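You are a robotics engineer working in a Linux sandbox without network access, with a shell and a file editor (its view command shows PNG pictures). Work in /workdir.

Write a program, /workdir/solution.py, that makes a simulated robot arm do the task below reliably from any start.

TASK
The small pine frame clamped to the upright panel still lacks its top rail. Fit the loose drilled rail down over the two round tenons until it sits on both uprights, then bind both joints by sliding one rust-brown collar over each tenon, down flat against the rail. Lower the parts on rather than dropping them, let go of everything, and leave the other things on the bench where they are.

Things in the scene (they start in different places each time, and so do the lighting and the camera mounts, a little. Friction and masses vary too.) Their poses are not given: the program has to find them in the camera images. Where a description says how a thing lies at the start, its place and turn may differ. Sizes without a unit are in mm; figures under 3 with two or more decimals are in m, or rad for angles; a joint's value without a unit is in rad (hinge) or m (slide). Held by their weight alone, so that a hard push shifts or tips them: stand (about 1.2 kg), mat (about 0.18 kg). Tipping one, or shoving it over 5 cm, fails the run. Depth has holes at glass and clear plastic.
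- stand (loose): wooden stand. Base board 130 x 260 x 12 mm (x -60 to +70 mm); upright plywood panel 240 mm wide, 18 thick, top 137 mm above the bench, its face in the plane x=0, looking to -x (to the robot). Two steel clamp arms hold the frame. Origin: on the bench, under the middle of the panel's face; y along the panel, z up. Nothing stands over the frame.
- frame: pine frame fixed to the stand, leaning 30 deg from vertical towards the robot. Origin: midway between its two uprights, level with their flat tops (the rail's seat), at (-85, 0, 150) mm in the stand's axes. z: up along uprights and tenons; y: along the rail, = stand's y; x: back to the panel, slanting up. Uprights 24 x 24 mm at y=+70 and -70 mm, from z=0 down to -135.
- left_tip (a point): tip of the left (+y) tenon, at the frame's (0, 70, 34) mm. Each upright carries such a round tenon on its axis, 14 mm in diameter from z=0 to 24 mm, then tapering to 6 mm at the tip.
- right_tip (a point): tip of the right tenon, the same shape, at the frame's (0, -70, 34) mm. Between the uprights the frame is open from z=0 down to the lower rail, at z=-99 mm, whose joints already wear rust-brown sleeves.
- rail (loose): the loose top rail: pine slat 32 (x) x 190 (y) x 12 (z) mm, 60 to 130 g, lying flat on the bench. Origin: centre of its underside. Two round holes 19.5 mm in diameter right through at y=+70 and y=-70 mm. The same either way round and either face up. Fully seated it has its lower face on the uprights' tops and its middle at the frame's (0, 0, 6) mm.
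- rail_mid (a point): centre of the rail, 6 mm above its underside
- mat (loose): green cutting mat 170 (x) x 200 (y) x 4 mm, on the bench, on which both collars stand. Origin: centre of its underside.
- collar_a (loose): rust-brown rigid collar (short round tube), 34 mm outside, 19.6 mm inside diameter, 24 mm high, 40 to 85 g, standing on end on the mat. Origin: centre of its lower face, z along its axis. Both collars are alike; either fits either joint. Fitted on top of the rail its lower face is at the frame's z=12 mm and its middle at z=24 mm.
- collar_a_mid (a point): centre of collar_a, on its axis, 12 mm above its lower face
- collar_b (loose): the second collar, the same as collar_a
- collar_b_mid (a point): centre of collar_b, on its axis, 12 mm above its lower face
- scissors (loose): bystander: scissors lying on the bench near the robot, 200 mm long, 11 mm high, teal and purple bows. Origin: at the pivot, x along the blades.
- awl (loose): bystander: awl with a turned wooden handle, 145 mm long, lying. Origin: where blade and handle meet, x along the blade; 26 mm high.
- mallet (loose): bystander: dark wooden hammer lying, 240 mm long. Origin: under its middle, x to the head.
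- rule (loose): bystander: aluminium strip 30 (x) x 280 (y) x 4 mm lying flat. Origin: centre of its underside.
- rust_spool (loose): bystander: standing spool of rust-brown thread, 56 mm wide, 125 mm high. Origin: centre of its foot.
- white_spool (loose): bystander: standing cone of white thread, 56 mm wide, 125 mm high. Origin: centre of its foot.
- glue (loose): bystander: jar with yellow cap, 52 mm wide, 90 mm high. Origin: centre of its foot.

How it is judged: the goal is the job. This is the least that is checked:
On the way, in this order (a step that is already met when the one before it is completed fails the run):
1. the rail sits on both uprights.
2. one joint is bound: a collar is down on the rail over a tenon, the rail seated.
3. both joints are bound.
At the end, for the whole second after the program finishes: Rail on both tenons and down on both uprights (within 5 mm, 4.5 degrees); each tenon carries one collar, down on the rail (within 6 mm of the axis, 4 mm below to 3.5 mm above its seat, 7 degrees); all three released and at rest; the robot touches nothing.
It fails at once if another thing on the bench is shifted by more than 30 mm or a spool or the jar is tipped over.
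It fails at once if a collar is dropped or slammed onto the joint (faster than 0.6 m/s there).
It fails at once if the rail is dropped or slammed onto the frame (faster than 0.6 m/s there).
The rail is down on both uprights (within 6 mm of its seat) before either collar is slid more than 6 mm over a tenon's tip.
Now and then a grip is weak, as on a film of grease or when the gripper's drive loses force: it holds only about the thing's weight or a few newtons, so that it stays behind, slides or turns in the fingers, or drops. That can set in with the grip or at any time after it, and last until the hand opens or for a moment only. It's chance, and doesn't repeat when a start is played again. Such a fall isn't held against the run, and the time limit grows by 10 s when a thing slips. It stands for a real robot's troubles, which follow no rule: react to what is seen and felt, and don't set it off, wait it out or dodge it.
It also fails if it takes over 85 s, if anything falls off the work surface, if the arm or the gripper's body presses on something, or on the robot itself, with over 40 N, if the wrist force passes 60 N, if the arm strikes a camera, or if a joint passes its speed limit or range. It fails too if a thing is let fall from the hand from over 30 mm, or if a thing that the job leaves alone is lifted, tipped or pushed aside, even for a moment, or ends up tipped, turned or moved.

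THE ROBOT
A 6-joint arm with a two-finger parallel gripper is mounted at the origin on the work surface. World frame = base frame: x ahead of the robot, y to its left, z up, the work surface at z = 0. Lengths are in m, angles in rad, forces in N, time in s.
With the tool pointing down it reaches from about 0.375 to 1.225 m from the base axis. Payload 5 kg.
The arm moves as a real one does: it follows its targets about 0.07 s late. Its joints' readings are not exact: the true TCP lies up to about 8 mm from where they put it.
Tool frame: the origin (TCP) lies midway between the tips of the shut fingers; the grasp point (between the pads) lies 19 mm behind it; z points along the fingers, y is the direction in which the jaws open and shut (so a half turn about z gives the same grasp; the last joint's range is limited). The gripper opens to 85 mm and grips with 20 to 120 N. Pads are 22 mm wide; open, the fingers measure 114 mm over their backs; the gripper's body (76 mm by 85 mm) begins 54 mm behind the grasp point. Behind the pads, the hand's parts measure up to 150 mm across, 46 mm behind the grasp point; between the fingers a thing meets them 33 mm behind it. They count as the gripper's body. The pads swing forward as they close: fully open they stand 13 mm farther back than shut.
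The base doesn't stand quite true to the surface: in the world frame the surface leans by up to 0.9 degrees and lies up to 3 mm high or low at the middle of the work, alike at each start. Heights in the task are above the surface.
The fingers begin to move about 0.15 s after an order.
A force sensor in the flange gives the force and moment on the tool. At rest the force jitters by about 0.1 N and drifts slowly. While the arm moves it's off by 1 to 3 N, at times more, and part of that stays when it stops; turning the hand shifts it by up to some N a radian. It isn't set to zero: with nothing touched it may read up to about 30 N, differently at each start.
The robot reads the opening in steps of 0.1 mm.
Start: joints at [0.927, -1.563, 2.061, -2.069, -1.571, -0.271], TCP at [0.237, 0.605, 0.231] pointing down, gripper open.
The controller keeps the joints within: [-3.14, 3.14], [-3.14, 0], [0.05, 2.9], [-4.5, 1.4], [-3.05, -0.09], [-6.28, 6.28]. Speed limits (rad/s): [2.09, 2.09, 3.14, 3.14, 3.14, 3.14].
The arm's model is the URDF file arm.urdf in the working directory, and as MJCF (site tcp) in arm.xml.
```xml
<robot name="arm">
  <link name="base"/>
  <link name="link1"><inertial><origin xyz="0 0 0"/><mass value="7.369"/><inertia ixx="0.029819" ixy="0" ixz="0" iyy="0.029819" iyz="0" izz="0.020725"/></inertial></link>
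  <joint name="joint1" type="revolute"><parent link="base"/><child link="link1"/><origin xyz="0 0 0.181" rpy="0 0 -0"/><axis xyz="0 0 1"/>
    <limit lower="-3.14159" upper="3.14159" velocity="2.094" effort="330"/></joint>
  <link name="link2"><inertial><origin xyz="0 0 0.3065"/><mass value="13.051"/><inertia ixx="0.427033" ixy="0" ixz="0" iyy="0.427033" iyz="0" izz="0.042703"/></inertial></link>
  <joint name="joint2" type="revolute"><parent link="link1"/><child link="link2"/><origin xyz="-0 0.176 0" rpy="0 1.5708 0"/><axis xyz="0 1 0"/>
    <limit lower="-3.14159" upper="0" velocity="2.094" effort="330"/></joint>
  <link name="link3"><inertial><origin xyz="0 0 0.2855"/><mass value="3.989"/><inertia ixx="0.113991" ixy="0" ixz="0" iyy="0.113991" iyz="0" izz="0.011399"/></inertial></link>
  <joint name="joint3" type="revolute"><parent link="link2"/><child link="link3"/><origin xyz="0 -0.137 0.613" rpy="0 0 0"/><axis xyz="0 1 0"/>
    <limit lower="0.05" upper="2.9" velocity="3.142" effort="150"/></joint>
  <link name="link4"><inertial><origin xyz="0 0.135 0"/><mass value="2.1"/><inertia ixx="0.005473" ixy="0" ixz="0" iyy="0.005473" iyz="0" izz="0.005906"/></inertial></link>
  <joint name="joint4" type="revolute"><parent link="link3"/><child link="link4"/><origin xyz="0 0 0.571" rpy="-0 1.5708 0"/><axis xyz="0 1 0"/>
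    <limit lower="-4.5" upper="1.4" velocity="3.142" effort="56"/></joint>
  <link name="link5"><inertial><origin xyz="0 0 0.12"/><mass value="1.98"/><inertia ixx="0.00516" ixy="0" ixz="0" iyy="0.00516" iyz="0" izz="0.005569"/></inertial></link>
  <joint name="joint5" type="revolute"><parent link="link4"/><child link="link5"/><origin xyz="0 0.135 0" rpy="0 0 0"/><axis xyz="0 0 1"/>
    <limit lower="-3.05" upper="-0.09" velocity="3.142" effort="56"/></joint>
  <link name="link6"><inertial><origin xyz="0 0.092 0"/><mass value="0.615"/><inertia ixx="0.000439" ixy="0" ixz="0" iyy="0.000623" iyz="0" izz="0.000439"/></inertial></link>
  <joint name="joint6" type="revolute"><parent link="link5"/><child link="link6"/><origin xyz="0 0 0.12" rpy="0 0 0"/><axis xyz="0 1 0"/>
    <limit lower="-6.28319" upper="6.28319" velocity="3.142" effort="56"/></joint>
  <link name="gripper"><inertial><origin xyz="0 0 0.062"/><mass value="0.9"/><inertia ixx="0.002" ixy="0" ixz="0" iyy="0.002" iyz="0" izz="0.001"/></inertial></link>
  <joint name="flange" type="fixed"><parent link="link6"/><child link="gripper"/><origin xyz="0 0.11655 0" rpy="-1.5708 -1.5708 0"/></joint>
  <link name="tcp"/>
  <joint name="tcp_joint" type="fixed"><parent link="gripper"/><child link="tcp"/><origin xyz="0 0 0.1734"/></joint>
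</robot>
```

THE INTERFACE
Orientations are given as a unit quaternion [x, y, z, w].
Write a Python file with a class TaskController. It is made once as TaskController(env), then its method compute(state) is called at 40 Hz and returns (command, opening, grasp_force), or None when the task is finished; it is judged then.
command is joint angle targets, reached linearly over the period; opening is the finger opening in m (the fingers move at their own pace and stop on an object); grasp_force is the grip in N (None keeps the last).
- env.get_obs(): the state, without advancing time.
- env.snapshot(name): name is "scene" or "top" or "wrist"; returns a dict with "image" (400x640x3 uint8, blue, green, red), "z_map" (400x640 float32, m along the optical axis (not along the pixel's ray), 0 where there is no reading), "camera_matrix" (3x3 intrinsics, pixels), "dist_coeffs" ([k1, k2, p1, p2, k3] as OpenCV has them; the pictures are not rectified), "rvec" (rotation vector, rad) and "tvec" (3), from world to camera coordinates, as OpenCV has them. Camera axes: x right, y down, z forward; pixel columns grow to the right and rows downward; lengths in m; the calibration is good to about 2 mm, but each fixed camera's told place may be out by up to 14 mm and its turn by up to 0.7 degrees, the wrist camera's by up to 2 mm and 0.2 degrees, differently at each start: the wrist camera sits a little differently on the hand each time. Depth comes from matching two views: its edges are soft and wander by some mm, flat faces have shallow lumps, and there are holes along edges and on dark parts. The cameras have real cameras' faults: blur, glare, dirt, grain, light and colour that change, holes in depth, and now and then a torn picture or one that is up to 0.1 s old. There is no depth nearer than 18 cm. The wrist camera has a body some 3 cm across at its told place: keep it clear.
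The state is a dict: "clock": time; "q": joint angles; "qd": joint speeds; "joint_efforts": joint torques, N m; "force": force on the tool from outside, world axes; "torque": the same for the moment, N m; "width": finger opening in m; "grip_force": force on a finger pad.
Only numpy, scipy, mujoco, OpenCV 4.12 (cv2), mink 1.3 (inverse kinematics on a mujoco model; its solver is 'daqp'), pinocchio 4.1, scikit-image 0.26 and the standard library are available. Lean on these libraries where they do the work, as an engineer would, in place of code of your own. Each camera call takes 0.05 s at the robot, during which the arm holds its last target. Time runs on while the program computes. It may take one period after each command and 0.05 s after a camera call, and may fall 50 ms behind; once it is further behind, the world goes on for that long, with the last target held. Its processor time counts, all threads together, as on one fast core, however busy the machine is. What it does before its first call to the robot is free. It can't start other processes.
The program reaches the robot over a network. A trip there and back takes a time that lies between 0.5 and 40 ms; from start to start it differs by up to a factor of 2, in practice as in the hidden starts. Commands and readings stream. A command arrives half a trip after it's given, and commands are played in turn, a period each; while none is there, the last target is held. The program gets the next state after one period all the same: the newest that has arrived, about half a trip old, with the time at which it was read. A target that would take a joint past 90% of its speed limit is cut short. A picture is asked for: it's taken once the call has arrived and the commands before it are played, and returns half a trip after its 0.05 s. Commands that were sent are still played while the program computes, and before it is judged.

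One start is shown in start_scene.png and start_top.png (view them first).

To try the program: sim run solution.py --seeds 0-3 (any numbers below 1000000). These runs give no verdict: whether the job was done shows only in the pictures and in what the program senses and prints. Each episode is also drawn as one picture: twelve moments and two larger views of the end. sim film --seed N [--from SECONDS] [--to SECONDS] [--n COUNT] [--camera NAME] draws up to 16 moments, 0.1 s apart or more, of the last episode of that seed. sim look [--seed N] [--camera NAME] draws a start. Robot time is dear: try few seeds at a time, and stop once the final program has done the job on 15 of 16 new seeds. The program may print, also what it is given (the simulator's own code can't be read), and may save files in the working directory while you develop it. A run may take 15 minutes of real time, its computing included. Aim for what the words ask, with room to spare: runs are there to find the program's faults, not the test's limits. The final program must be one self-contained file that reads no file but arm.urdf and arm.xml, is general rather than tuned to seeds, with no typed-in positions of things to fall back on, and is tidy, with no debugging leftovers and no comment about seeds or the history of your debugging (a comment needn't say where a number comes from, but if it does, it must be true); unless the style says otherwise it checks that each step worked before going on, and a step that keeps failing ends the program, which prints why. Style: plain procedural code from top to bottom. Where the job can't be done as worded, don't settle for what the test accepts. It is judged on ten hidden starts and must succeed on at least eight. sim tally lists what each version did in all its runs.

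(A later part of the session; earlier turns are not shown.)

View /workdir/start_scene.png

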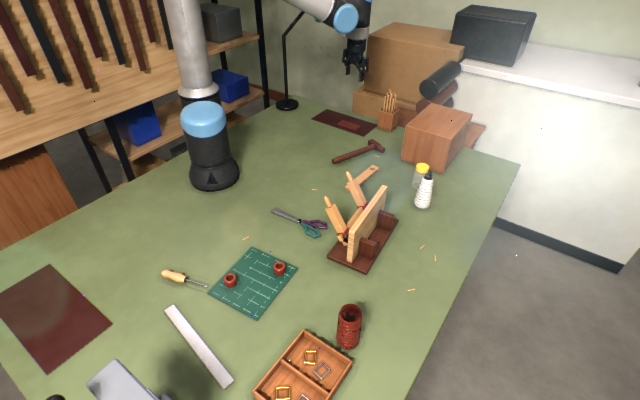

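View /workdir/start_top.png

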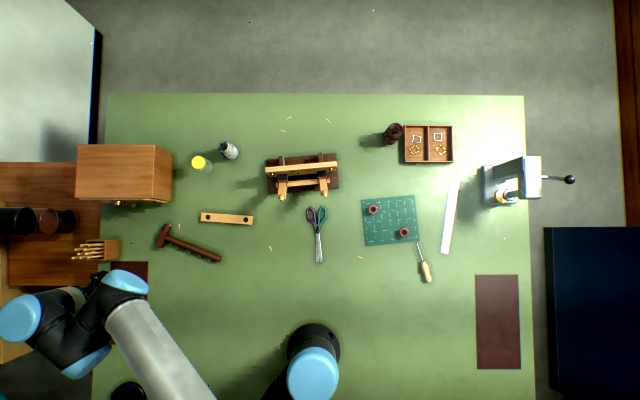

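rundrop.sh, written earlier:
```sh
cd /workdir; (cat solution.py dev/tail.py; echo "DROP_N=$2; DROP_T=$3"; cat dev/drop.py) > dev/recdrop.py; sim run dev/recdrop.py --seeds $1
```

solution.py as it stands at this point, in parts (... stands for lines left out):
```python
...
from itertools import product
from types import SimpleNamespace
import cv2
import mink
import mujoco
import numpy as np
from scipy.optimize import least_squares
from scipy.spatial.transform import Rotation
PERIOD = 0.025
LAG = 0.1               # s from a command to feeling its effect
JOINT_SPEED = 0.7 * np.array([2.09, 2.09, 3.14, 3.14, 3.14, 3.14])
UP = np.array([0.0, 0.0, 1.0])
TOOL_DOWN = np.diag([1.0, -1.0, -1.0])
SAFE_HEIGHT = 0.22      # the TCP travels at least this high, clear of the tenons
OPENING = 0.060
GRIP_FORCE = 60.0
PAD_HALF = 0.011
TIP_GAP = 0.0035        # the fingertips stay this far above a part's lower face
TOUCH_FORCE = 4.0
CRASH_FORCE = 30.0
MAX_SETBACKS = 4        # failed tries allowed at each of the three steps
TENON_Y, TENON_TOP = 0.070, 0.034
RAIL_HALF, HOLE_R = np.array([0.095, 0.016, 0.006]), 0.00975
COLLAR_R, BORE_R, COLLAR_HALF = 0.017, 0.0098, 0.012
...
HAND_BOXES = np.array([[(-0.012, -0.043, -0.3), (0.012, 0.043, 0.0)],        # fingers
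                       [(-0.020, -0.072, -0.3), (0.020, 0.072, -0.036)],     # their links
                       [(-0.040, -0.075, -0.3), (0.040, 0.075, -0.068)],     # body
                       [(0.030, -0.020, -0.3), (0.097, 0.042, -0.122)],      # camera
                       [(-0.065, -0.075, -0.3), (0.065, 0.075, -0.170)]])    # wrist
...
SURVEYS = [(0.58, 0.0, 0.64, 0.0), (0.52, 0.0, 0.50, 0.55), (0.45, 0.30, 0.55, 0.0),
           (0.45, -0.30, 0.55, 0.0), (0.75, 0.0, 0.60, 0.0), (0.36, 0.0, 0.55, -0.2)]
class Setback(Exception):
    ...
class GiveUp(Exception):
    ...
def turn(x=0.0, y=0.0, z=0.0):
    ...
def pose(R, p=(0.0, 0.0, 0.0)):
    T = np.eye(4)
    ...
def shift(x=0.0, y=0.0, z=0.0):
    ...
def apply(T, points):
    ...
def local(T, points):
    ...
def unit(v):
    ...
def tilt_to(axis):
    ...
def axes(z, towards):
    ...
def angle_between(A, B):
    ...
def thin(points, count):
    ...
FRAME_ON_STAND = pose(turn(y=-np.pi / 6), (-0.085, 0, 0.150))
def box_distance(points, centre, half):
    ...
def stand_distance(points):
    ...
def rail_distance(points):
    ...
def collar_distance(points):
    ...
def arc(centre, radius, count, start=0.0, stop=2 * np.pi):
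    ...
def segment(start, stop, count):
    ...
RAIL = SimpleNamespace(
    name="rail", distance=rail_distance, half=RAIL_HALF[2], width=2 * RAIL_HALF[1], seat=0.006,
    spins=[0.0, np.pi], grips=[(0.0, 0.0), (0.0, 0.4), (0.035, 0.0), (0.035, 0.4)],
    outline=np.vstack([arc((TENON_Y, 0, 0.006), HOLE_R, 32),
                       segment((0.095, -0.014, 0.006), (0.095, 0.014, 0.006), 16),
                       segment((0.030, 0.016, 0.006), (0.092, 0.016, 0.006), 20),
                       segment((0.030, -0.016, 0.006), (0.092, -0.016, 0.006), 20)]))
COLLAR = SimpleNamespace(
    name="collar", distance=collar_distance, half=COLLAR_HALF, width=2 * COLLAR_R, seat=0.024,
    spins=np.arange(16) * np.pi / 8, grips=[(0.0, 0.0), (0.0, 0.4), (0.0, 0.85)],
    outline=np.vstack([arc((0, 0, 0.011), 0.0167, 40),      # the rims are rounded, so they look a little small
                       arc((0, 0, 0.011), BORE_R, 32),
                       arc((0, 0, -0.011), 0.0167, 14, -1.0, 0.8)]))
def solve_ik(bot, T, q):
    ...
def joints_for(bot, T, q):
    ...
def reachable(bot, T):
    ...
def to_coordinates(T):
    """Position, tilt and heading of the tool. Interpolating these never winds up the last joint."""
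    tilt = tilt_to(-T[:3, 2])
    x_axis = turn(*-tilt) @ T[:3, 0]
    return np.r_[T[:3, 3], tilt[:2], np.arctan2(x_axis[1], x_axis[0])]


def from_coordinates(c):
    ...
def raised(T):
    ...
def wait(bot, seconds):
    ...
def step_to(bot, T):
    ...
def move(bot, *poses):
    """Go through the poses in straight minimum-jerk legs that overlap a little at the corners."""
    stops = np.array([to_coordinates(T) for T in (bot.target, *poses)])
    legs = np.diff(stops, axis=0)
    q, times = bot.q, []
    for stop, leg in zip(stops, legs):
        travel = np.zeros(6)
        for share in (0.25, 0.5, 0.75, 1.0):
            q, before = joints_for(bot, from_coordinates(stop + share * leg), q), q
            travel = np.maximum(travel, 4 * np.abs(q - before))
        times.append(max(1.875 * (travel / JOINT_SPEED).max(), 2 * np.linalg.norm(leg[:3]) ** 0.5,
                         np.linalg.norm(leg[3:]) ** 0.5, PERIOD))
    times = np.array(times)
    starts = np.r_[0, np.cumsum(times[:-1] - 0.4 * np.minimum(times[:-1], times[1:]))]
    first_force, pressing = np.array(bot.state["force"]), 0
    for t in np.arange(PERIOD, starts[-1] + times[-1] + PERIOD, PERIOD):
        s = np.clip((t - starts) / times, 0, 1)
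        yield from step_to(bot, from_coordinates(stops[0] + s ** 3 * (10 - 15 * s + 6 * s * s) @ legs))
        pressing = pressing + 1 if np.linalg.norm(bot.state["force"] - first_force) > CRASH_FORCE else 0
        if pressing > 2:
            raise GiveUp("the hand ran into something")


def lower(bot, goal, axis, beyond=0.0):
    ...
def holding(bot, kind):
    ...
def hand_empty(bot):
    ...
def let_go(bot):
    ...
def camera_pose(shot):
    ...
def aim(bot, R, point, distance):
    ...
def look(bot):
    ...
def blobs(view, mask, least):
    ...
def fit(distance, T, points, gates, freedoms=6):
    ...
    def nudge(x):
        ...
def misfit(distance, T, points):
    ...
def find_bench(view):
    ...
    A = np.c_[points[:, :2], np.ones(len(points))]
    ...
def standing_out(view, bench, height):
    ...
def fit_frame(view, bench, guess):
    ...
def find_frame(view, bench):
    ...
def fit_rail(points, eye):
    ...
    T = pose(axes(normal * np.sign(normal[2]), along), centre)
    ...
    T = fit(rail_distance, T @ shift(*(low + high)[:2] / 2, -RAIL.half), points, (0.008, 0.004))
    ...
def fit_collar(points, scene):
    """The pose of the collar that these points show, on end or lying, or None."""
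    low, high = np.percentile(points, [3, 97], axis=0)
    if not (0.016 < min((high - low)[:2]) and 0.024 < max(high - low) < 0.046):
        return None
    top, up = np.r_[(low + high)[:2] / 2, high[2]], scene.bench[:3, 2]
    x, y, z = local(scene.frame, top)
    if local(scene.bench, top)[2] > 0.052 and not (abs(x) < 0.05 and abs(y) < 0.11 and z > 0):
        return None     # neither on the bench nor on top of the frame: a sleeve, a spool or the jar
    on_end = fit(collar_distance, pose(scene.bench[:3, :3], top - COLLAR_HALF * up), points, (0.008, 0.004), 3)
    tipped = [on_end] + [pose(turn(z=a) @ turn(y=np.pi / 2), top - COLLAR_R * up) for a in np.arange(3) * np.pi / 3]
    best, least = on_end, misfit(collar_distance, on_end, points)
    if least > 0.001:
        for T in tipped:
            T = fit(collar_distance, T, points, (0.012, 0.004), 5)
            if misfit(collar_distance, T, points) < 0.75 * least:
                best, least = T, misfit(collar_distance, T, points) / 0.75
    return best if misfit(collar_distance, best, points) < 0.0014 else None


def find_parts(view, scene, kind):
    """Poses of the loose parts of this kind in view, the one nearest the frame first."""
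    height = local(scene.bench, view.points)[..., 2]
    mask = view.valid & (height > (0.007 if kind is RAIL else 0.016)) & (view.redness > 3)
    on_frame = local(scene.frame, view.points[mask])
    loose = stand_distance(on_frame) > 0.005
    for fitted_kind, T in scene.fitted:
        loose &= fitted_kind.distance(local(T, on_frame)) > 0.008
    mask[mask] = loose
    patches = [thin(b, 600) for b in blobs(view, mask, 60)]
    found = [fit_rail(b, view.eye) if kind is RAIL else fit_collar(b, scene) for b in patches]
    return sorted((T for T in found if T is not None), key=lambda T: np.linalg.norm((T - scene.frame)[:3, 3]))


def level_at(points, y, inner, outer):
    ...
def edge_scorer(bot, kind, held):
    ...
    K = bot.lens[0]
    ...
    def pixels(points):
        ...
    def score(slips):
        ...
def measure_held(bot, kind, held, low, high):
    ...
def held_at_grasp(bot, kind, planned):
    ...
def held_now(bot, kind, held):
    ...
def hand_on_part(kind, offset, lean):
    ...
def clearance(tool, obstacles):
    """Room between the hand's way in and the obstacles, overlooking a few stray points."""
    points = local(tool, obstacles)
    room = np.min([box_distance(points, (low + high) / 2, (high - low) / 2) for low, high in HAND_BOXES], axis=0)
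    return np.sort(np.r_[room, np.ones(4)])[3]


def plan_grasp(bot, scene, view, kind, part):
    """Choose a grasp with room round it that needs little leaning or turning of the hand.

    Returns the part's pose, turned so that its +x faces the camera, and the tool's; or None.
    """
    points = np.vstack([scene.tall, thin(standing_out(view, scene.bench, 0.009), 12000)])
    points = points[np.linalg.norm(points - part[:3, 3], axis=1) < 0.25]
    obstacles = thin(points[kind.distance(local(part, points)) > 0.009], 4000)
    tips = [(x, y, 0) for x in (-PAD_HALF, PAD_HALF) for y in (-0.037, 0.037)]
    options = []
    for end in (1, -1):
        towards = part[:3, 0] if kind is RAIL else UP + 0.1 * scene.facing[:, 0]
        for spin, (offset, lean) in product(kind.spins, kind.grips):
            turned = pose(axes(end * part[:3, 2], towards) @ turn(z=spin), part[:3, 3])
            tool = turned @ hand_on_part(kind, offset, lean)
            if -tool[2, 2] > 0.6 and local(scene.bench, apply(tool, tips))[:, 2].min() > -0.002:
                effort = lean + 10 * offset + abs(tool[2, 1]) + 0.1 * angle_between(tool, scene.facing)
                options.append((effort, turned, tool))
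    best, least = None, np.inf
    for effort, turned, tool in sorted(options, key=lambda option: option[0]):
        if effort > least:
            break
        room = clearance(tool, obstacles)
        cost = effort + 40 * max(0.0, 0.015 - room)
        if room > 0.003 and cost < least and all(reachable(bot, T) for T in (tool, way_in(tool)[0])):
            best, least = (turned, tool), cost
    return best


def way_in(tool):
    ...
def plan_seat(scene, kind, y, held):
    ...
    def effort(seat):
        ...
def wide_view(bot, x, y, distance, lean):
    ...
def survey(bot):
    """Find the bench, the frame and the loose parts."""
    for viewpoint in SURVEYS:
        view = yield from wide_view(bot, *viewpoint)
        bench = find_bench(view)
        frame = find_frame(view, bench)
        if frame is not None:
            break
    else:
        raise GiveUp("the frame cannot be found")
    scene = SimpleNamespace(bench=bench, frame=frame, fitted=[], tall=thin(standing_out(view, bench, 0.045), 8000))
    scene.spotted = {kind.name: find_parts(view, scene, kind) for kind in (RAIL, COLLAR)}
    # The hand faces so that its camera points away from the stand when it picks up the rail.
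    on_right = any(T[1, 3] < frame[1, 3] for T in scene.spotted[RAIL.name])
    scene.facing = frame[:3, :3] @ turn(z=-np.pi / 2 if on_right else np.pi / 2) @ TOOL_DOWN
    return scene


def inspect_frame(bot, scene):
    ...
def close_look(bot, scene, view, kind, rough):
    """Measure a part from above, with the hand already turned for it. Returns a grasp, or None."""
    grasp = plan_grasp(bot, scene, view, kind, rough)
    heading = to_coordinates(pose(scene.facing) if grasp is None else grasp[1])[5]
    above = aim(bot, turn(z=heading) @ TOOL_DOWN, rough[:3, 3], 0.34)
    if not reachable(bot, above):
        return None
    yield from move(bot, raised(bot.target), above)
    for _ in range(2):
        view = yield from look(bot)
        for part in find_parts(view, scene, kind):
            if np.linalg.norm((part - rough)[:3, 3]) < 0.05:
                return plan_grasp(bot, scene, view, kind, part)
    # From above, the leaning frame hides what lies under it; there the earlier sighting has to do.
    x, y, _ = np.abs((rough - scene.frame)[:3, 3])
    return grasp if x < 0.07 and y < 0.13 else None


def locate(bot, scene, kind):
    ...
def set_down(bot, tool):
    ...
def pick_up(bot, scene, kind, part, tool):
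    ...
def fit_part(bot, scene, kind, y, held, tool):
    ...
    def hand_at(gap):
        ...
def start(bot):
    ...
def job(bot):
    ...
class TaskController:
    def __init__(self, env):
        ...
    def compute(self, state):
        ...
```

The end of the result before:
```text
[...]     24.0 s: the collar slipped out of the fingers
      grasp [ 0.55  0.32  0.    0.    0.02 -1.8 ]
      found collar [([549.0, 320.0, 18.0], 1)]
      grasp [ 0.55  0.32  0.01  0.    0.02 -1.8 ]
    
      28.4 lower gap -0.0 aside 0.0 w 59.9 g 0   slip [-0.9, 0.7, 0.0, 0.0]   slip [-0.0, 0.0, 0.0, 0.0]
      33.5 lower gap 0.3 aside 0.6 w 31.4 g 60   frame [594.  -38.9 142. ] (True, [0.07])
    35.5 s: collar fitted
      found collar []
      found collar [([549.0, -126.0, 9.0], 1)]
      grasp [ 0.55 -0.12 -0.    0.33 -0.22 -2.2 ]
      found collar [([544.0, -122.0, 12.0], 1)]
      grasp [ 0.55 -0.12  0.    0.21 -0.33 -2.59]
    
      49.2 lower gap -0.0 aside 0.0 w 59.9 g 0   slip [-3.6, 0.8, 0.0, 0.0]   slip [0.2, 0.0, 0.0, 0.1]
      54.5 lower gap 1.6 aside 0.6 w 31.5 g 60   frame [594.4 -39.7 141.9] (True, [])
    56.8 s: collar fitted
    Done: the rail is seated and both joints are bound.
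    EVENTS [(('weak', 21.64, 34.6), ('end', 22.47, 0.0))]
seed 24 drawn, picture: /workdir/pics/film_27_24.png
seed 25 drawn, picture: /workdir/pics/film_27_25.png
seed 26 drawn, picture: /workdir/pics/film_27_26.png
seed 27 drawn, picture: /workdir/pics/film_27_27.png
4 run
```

```bash
cd /workdir; python3 - <<'E'
s=open('/workdir/solution.py').read()
def rep(a,b):
    global s
    assert s.count(a)==1,(s.count(a),a); s=s.replace(a,b)
rep('''"""Position, tilt and heading of the tool. Interpolating these never winds up the last joint."""''','''"""Position, tilt and heading of the tool."""''')
rep('''        travel = np.zeros(6)
''','''        leg[5] = (leg[5] + np.pi) % (2 * np.pi) - np.pi
        if abs(q[5] - leg[5]) > 4.7:    # the short way round would wind up the last joint
            leg[5] -= 2 * np.pi * np.sign(leg[5])
        travel = np.zeros(6)
''')
rep('''    return best if misfit(collar_distance, best, points) < 0.0014 else None
''','''    upright = min(1.0, abs(best[:3, 2] @ up))
    lowest = local(scene.bench, best[:3, 3])[2] - COLLAR_HALF * upright - COLLAR_R * np.sqrt(1 - upright ** 2)
    return best if lowest > -0.006 and misfit(collar_distance, best, points) < 0.0014 else None
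''')
open('/workdir/solution.py','w').write(s)
E
cat > dev/lay.py <<'E'


_pu = pick_up; _laid = []
def pick_up(bot, scene, kind, part, tool):
    if kind is COLLAR and not _laid:
        _laid.append(1)
        part = pose(axes(part[:3, 2], np.array([-1., np.random.default_rng().uniform(-.6, .6), 0])), part[:3, 3])
        G = hand_on_part(kind, 0, .8); tool = part @ G
        yield from _pu(bot, scene, kind, part, tool)
        goal = shift(z=.007) @ part @ pose(turn(y=-np.pi / 2)) @ G
        yield from move(bot, shift(z=.05) @ tool, shift(z=.05) @ goal, goal)
        yield from let_go(bot); yield from move(bot, *way_in(goal)[::-1])
        print('LAID')
        raise Setback('laid down')
    return (yield from _pu(bot, scene, kind, part, tool))
_wrap('find_parts', lambda r, v, sc, k: print('  found', k.name, [((local(sc.bench, T[:3, 3]) * 1e3).round().tolist(), round(float(np.degrees(np.arccos(min(1, abs(T[2, 2])))))))  for T in r]))
_wrap('plan_grasp', lambda r, *a: print('  grasp', None if r is None else to_coordinates(r[1]).round(2)))
E
cat solution.py dev/tail.py dev/lay.py > dev/reclay.py; sim run dev/reclay.py --seeds 24-25;  bash dev/rundrop.sh 28-31 "[1]" "(0.6,1.6)"
```

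```text
seed 24: ran (18.18 s, 0.1 s of it while the program computed)
  peaks (forces smoothed over 0.04 s; joint_speed as a share of its limit): {'wrist_N': 9.7, 'joint_speed': 0.71}
  printed:
    LOG data/r_223202220628.pkl
      found rail [([473.0, -280.0, 5.0], 1)]
      found collar [([476.0, 272.0, 15.0], 1), ([573.0, 365.0, 15.0], 1)]
       frame [600.4  -0.  144.3] (False, [-0.07, 0.07])
      grasp [ 0.47 -0.28 -0.    0.02 -0.   -1.15]
      found rail [([474.0, -278.0, 6.0], 1)]
      grasp [ 0.47 -0.28 -0.    0.01  0.01 -1.16]
    
      8.2 lower gap -0.0 aside 0.0 w 59.9 g 0   slip [-0.8, -2.4, 0.0, 0.0]   slip [0.1, 0.0, -0.4, 0.8]
      13.5 lower gap 0.5 aside 0.6 w 30.2 g 60   frame [ 6.006e+02 -5.000e-01  1.441e+02] (True, [-0.07, 0.07])
    15.5 s: rail fitted
      grasp [ 0.48  0.27  0.    0.01  0.02 -1.49]
      found collar [([479.0, 265.0, 16.0], 1), ([575.0, 360.0, 16.0], 1)]
      grasp [ 0.48  0.26  0.01  0.01  0.02 -1.49]
    Stopped: the arm cannot reach [0.388 0.238 0.139]
    EVENTS []
seed 25: ran (53.58 s, 0.27 s of it while the program computed)
  peaks (forces smoothed over 0.04 s; joint_speed as a share of its limit): {'wrist_N': 8.43, 'joint_speed': 0.71}
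  printed:
    LOG data/r_223202244573.pkl
      found rail [([510.0, -358.0, 5.0], 1)]
      found collar [([464.0, 224.0, 14.0], 1), ([530.0, 351.0, 15.0], 1)]
       frame [582.8 -38.4 145.1] (False, [-0.07, 0.07])
      grasp [ 0.51 -0.36 -0.    0.01  0.   -1.23]
      found rail [([512.0, -354.0, 6.0], 1)]
      grasp [ 0.51 -0.35 -0.    0.01  0.01 -1.22]
    
      8.1 lower gap -0.0 aside 0.0 w 59.9 g 0   slip [-0.5, -1.7, 0.0, 0.0]   slip [-1.1, 0.0, 1.2, -1.0]
      13.1 lower gap 3.0 aside 1.2 w 29.3 g 61   frame [583.6 -38.4 144.9] (True, [-0.07, 0.07])
    15.0 s: rail fitted
      grasp [ 0.46  0.22  0.01  0.01  0.01 -1.39]
      found collar [([467.0, 221.0, 15.0], 1), ([534.0, 347.0, 15.0], 1)]
      grasp [ 0.47  0.22  0.01  0.01  0.01 -1.39]
    
      20.9 lower gap -0.0 aside 0.0 w 59.9 g 0   slip [-4.6, -2.8, 0.0, 0.0]LAID
    26.5 s: laid down
      grasp [ 0.47  0.22  0.01  0.01  0.01 -1.39]
      found collar [([473.0, 220.0, 20.0], 87), ([534.0, 347.0, 15.0], 1)]
      grasp [ 0.47  0.22  0.02 -0.19 -0.75 -0.38]
    
      32.0 lower gap -0.0 aside 0.0 w 59.9 g 0   slip [-1.7, -2.3, 0.0, 0.0]   slip [-0.1, 0.0, -4.3, -1.3]
      38.4 lower gap 2.2 aside 0.9 w 31.4 g 60   frame [584.3 -39.3 145.2] (True, [0.07])
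    40.9 s: collar fitted
      grasp [ 0.53  0.35  0.01  0.01  0.01 -1.39]
      found collar [([535.0, 346.0, 16.0], 1)]
      grasp [ 0.54  0.35  0.01  0.01  0.01 -1.39]
    
      45.5 lower gap -0.0 aside 0.0 w 59.9 g 0   slip [-2.1, -2.0, 0.0, 0.0]   slip [-0.3, 0.0, 0.0, 0.0]
      50.3 lower gap 0.4 aside 0.6 w 31.2 g 60   frame [584.5 -39.4 145.1] (True, [])
    52.2 s: collar fitted
    Done: the rail is seated and both joints are bound.
    EVENTS [(('weak', 10.51, 31.1), ('end', 10.63, 29.3))]
seed 24 drawn, picture: /workdir/pics/film_29_24.png
seed 25 drawn, picture: /workdir/pics/film_29_25.png
2 run
seed 28: ran (30.77 s, 0.1 s of it while the program computed)
  peaks (forces smoothed over 0.04 s; joint_speed as a share of its limit): {'wrist_N': 8.04, 'joint_speed': 0.71}
  printed:
    LOG data/r_223306861966.pkl
    DROP grip 1 after 1.17
      found rail [([551.0, -289.0, 6.0], 2)]
      found collar [([454.0, 213.0, 14.0], 1), ([545.0, 314.0, 15.0], 1)]
       frame [575.3  11.3 144.4] (False, [-0.07, 0.07])
      grasp [ 0.55 -0.29 -0.    0.02 -0.02 -1.14]
      found rail [([550.0, -286.0, 5.0], 1)]
      grasp [ 0.55 -0.29 -0.    0.    0.03 -1.14]
    
      7.9 lower gap -0.0 aside 0.0 w 59.9 g 0   slip [-0.8, -1.1, 0.0, 0.0]   frame [575.5  11.3 144.4] (False, [-0.07, 0.07])
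    12.8 s: the rail slipped out of the fingers
      found rail []
      found rail []
      found rail []
      found rail []
      found rail []
      found rail []
    Stopped: no loose rail can be found that the hand has room to grasp
    EVENTS [(('weak', 10.66, 34.6), ('end', 11.31, 0.0))]
seed 29: ran (44.66 s, 0.12 s of it while the program computed)
  peaks (forces smoothed over 0.04 s; joint_speed as a share of its limit): {'wrist_N': 9.59, 'joint_speed': 0.71}
  printed:
    LOG data/r_223306826196.pkl
    DROP grip 1 after 1.48
      found rail [([485.0, -345.0, 6.0], 1)]
      found collar [([460.0, 237.0, 15.0], 1), ([554.0, 323.0, 15.0], 1)]
       frame [588.7  10.4 146. ] (False, [-0.07, 0.07])
      grasp [ 0.48 -0.34  0.    0.02 -0.01 -1.33]
      found rail [([485.0, -339.0, 5.0], 1)]
      grasp [ 0.48 -0.34 -0.    0.01  0.01 -1.33]
    
      8.2 lower gap -0.0 aside 0.0 w 59.9 g 0   slip [-1.1, -0.4, 0.0, 0.0]
      11.3 lower gap -2.1 aside 0.0 w 31.5 g 1512.8 s: the grip on the rail went weak
      grasp [ 0.48 -0.34 -0.    0.01  0.01 -1.33]
      found rail [([484.0, -338.0, 5.0], 1)]
      grasp [ 0.48 -0.34 -0.    0.01  0.01 -1.33]
    
      16.2 lower gap -0.0 aside 0.0 w 59.9 g 0   slip [-0.5, -0.3, 0.0, 0.0]   slip [2.1, 0.0, 1.0, 0.0]
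      19.7 lower gap 44.0 aside 0.0 w 0.0 g 0   frame [588.6  10.6 146. ] (False, [-0.07, 0.07])
    21.6 s: the rail slipped out of the fingers
      found rail []
      found rail [([541.0, 20.0, 3.0], 1)]
      grasp None
      found rail [([541.0, 20.0, 6.0], 1)]
      grasp None
      found rail [([542.0, 17.0, 6.0], 1)]
      grasp None
      found rail [([541.0, 20.0, 6.0], 1)]
      grasp None
      found rail [([538.0, 22.0, 6.0], 1)]
      grasp None
      found rail [([541.0, 20.0, 6.0], 1)]
      grasp None
      found rail []
      found rail []
    Stopped: no loose rail can be found that the hand has room to grasp
    EVENTS [(('weak', 8.93, 31.5), ('end', 11.35, 31.5)), (('weak', 19.32, 34.6), ('end', 20.12, 0.0))]
seed 30: ran (50.68 s, 0.13 s of it while the program computed)
  peaks (forces smoothed over 0.04 s; joint_speed as a share of its limit): {'wrist_N': 9.25, 'joint_speed': 0.71}
  printed:
    LOG data/r_223306810123.pkl
    DROP grip 1 after 0.64
      found rail [([443.0, 333.0, 6.0], 1)]
      found collar [([573.0, -202.0, 15.0], 1), ([462.0, -287.0, 15.0], 1)]
       frame [570.2   7.4 141.5] (False, [-0.07, 0.07])
      grasp [0.44 0.33 0.   0.01 0.01 1.93]
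      found rail [([445.0, 328.0, 6.0], 1)]
      grasp [0.44 0.33 0.   0.   0.01 1.94]
    
      8.8 lower gap -0.0 aside 0.0 w 59.9 g 0   slip [0.7, -0.6, 0.0, 0.0]   frame [570.2   7.4 141.7] (False, [-0.07, 0.07])
    13.8 s: the rail slipped out of the fingers
      found rail [([456.0, 270.0, 6.0], 1)]
      grasp [0.46 0.27 0.   0.01 0.01 1.88]
      found rail [([458.0, 265.0, 6.0], 1)]
      grasp [0.46 0.26 0.   0.   0.03 1.87]
    
      20.4 lower gap -0.0 aside 0.0 w 59.9 g 0   slip [0.8, -0.8, 0.0, 0.0]   slip [0.6, 0.0, -0.8, 1.0]
      25.5 lower gap 1.4 aside 0.6 w 30.3 g 60   frame [570.8   7.  141.7] (True, [-0.07, 0.07])
    27.5 s: rail fitted
      grasp [ 0.57 -0.2  -0.    0.01  0.01  0.94]
      found collar [([572.0, -199.0, 17.0], 1)]
      grasp [ 0.57 -0.2  -0.    0.01  0.01  1.72]
    
      31.8 lower gap -0.0 aside 0.0 w 59.9 g 0   slip [-2.2, -0.8, 0.0, 0.0]   slip [-0.0, 0.0, 0.0, 0.3]
      36.3 lower gap 0.7 aside 0.6 w 32.6 g 60   frame [571.    7.5 141.8] (True, [0.07])
    38.2 s: collar fitted
      grasp [ 0.46 -0.29 -0.    0.01  0.01  1.72]
      found collar [([461.0, -284.0, 16.0], 1)]
      grasp [ 0.46 -0.28  0.    0.01  0.01  1.72]
    
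      42.4 lower gap -0.0 aside 0.0 w 59.9 g 0   slip [-0.9, -0.7, 0.0, 0.0]   slip [0.2, 0.0, 0.2, 0.1]
      47.3 lower gap 0.6 aside 0.6 w 32.6 g 60   frame [571.1   7.2 141.8] (True, [])
    49.3 s: collar fitted
    Done: the rail is seated and both joints are bound.
    EVENTS [(('weak', 11.06, 34.6), ('end', 12.36, 0.0))]
seed 31: ran (45.65 s, 0.14 s of it while the program computed)
  peaks (forces smoothed over 0.04 s; joint_speed as a share of its limit): {'wrist_N': 10.0, 'joint_speed': 0.71}
  printed:
    LOG data/r_223306777989.pkl
    DROP grip 1 after 1.51
      found rail [([464.0, -326.0, 6.0], 0)]
      found collar [([412.0, 287.0, 15.0], 1), ([515.0, 365.0, 14.0], 1)]
       frame [530.   7. 145.] (False, [-0.07, 0.07])
      grasp [ 0.46 -0.33  0.    0.01  0.   -1.26]
      found rail [([462.0, -323.0, 3.0], 1)]
      grasp [ 0.46 -0.32 -0.    0.01  0.02 -1.28]
    
      8.1 lower gap -0.0 aside 0.0 w 59.9 g 0   slip [-2.4, 1.4, 0.0, 0.0]
      11.2 lower gap -2.1 aside 0.0 w 31.4 g 2012.6 s: the grip on the rail went weak
      grasp [ 0.46 -0.32 -0.    0.01  0.02 -1.28]
      found rail [([459.0, -324.0, 3.0], 1)]
      grasp [ 0.46 -0.32 -0.    0.01  0.01 -1.28]
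    
      16.1 lower gap -0.0 aside 0.0 w 59.9 g 0   slip [-2.3, 1.7, 0.0, 0.0]   slip [2.8, 0.0, -0.9, 1.3]
      19.6 lower gap 44.0 aside 0.0 w 0.0 g 0   frame [530.1   7.1 145. ] (False, [-0.07, 0.07])
    21.5 s: the rail slipped out of the fingers
      found rail []
      found rail [([473.0, 17.0, 3.0], 2)]
      grasp None
      found rail [([467.0, 17.0, 4.0], 1)]
      grasp None
      found rail [([472.0, 15.0, 7.0], 0)]
      grasp None
      found rail [([467.0, 17.0, 4.0], 0)]
      grasp None
      found rail [([471.0, 18.0, 4.0], 1)]
      grasp None
      found rail [([468.0, 18.0, 4.0], 1)]
      grasp None
      found rail []
      found rail [([471.0, 15.0, 4.0], 1)]
      grasp None
      found rail [([467.0, 18.0, 4.0], 1)]
      grasp None
    Stopped: no loose rail can be found that the hand has room to grasp
    EVENTS [(('weak', 8.72, 31.2), ('end', 11.15, 31.4)), (('weak', 19.21, 26.2), ('end', 19.98, 0.0))]
seed 28 drawn, picture: /workdir/pics/film_33_28.png
seed 29 drawn, picture: /workdir/pics/film_33_29.png
seed 30 drawn, picture: /workdir/pics/film_33_30.png
seed 31 drawn, picture: /workdir/pics/film_33_31.png
4 run
```

```bash
cd /workdir; python3 - <<'E'
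from dev.util import *
rows=[]
for f in ('223306861966','223306826196','223306777989'):
    S=pickle.load(open(f'data/r_{f}.pkl','rb'))['shots']
    i=[k for k,s in enumerate(S) if s['by'][1]=='inspect_frame'][1]
    rows.append(np.hstack([s['image'] for s in S[i:i+3]]))
cv2.imwrite('m.png',np.vstack(rows))
E
sim film --seed 29 --from 19 --to 20.5 --n 8
```

View /workdir/m.png

```text
picture: /workdir/pics/part_0_29.png
```

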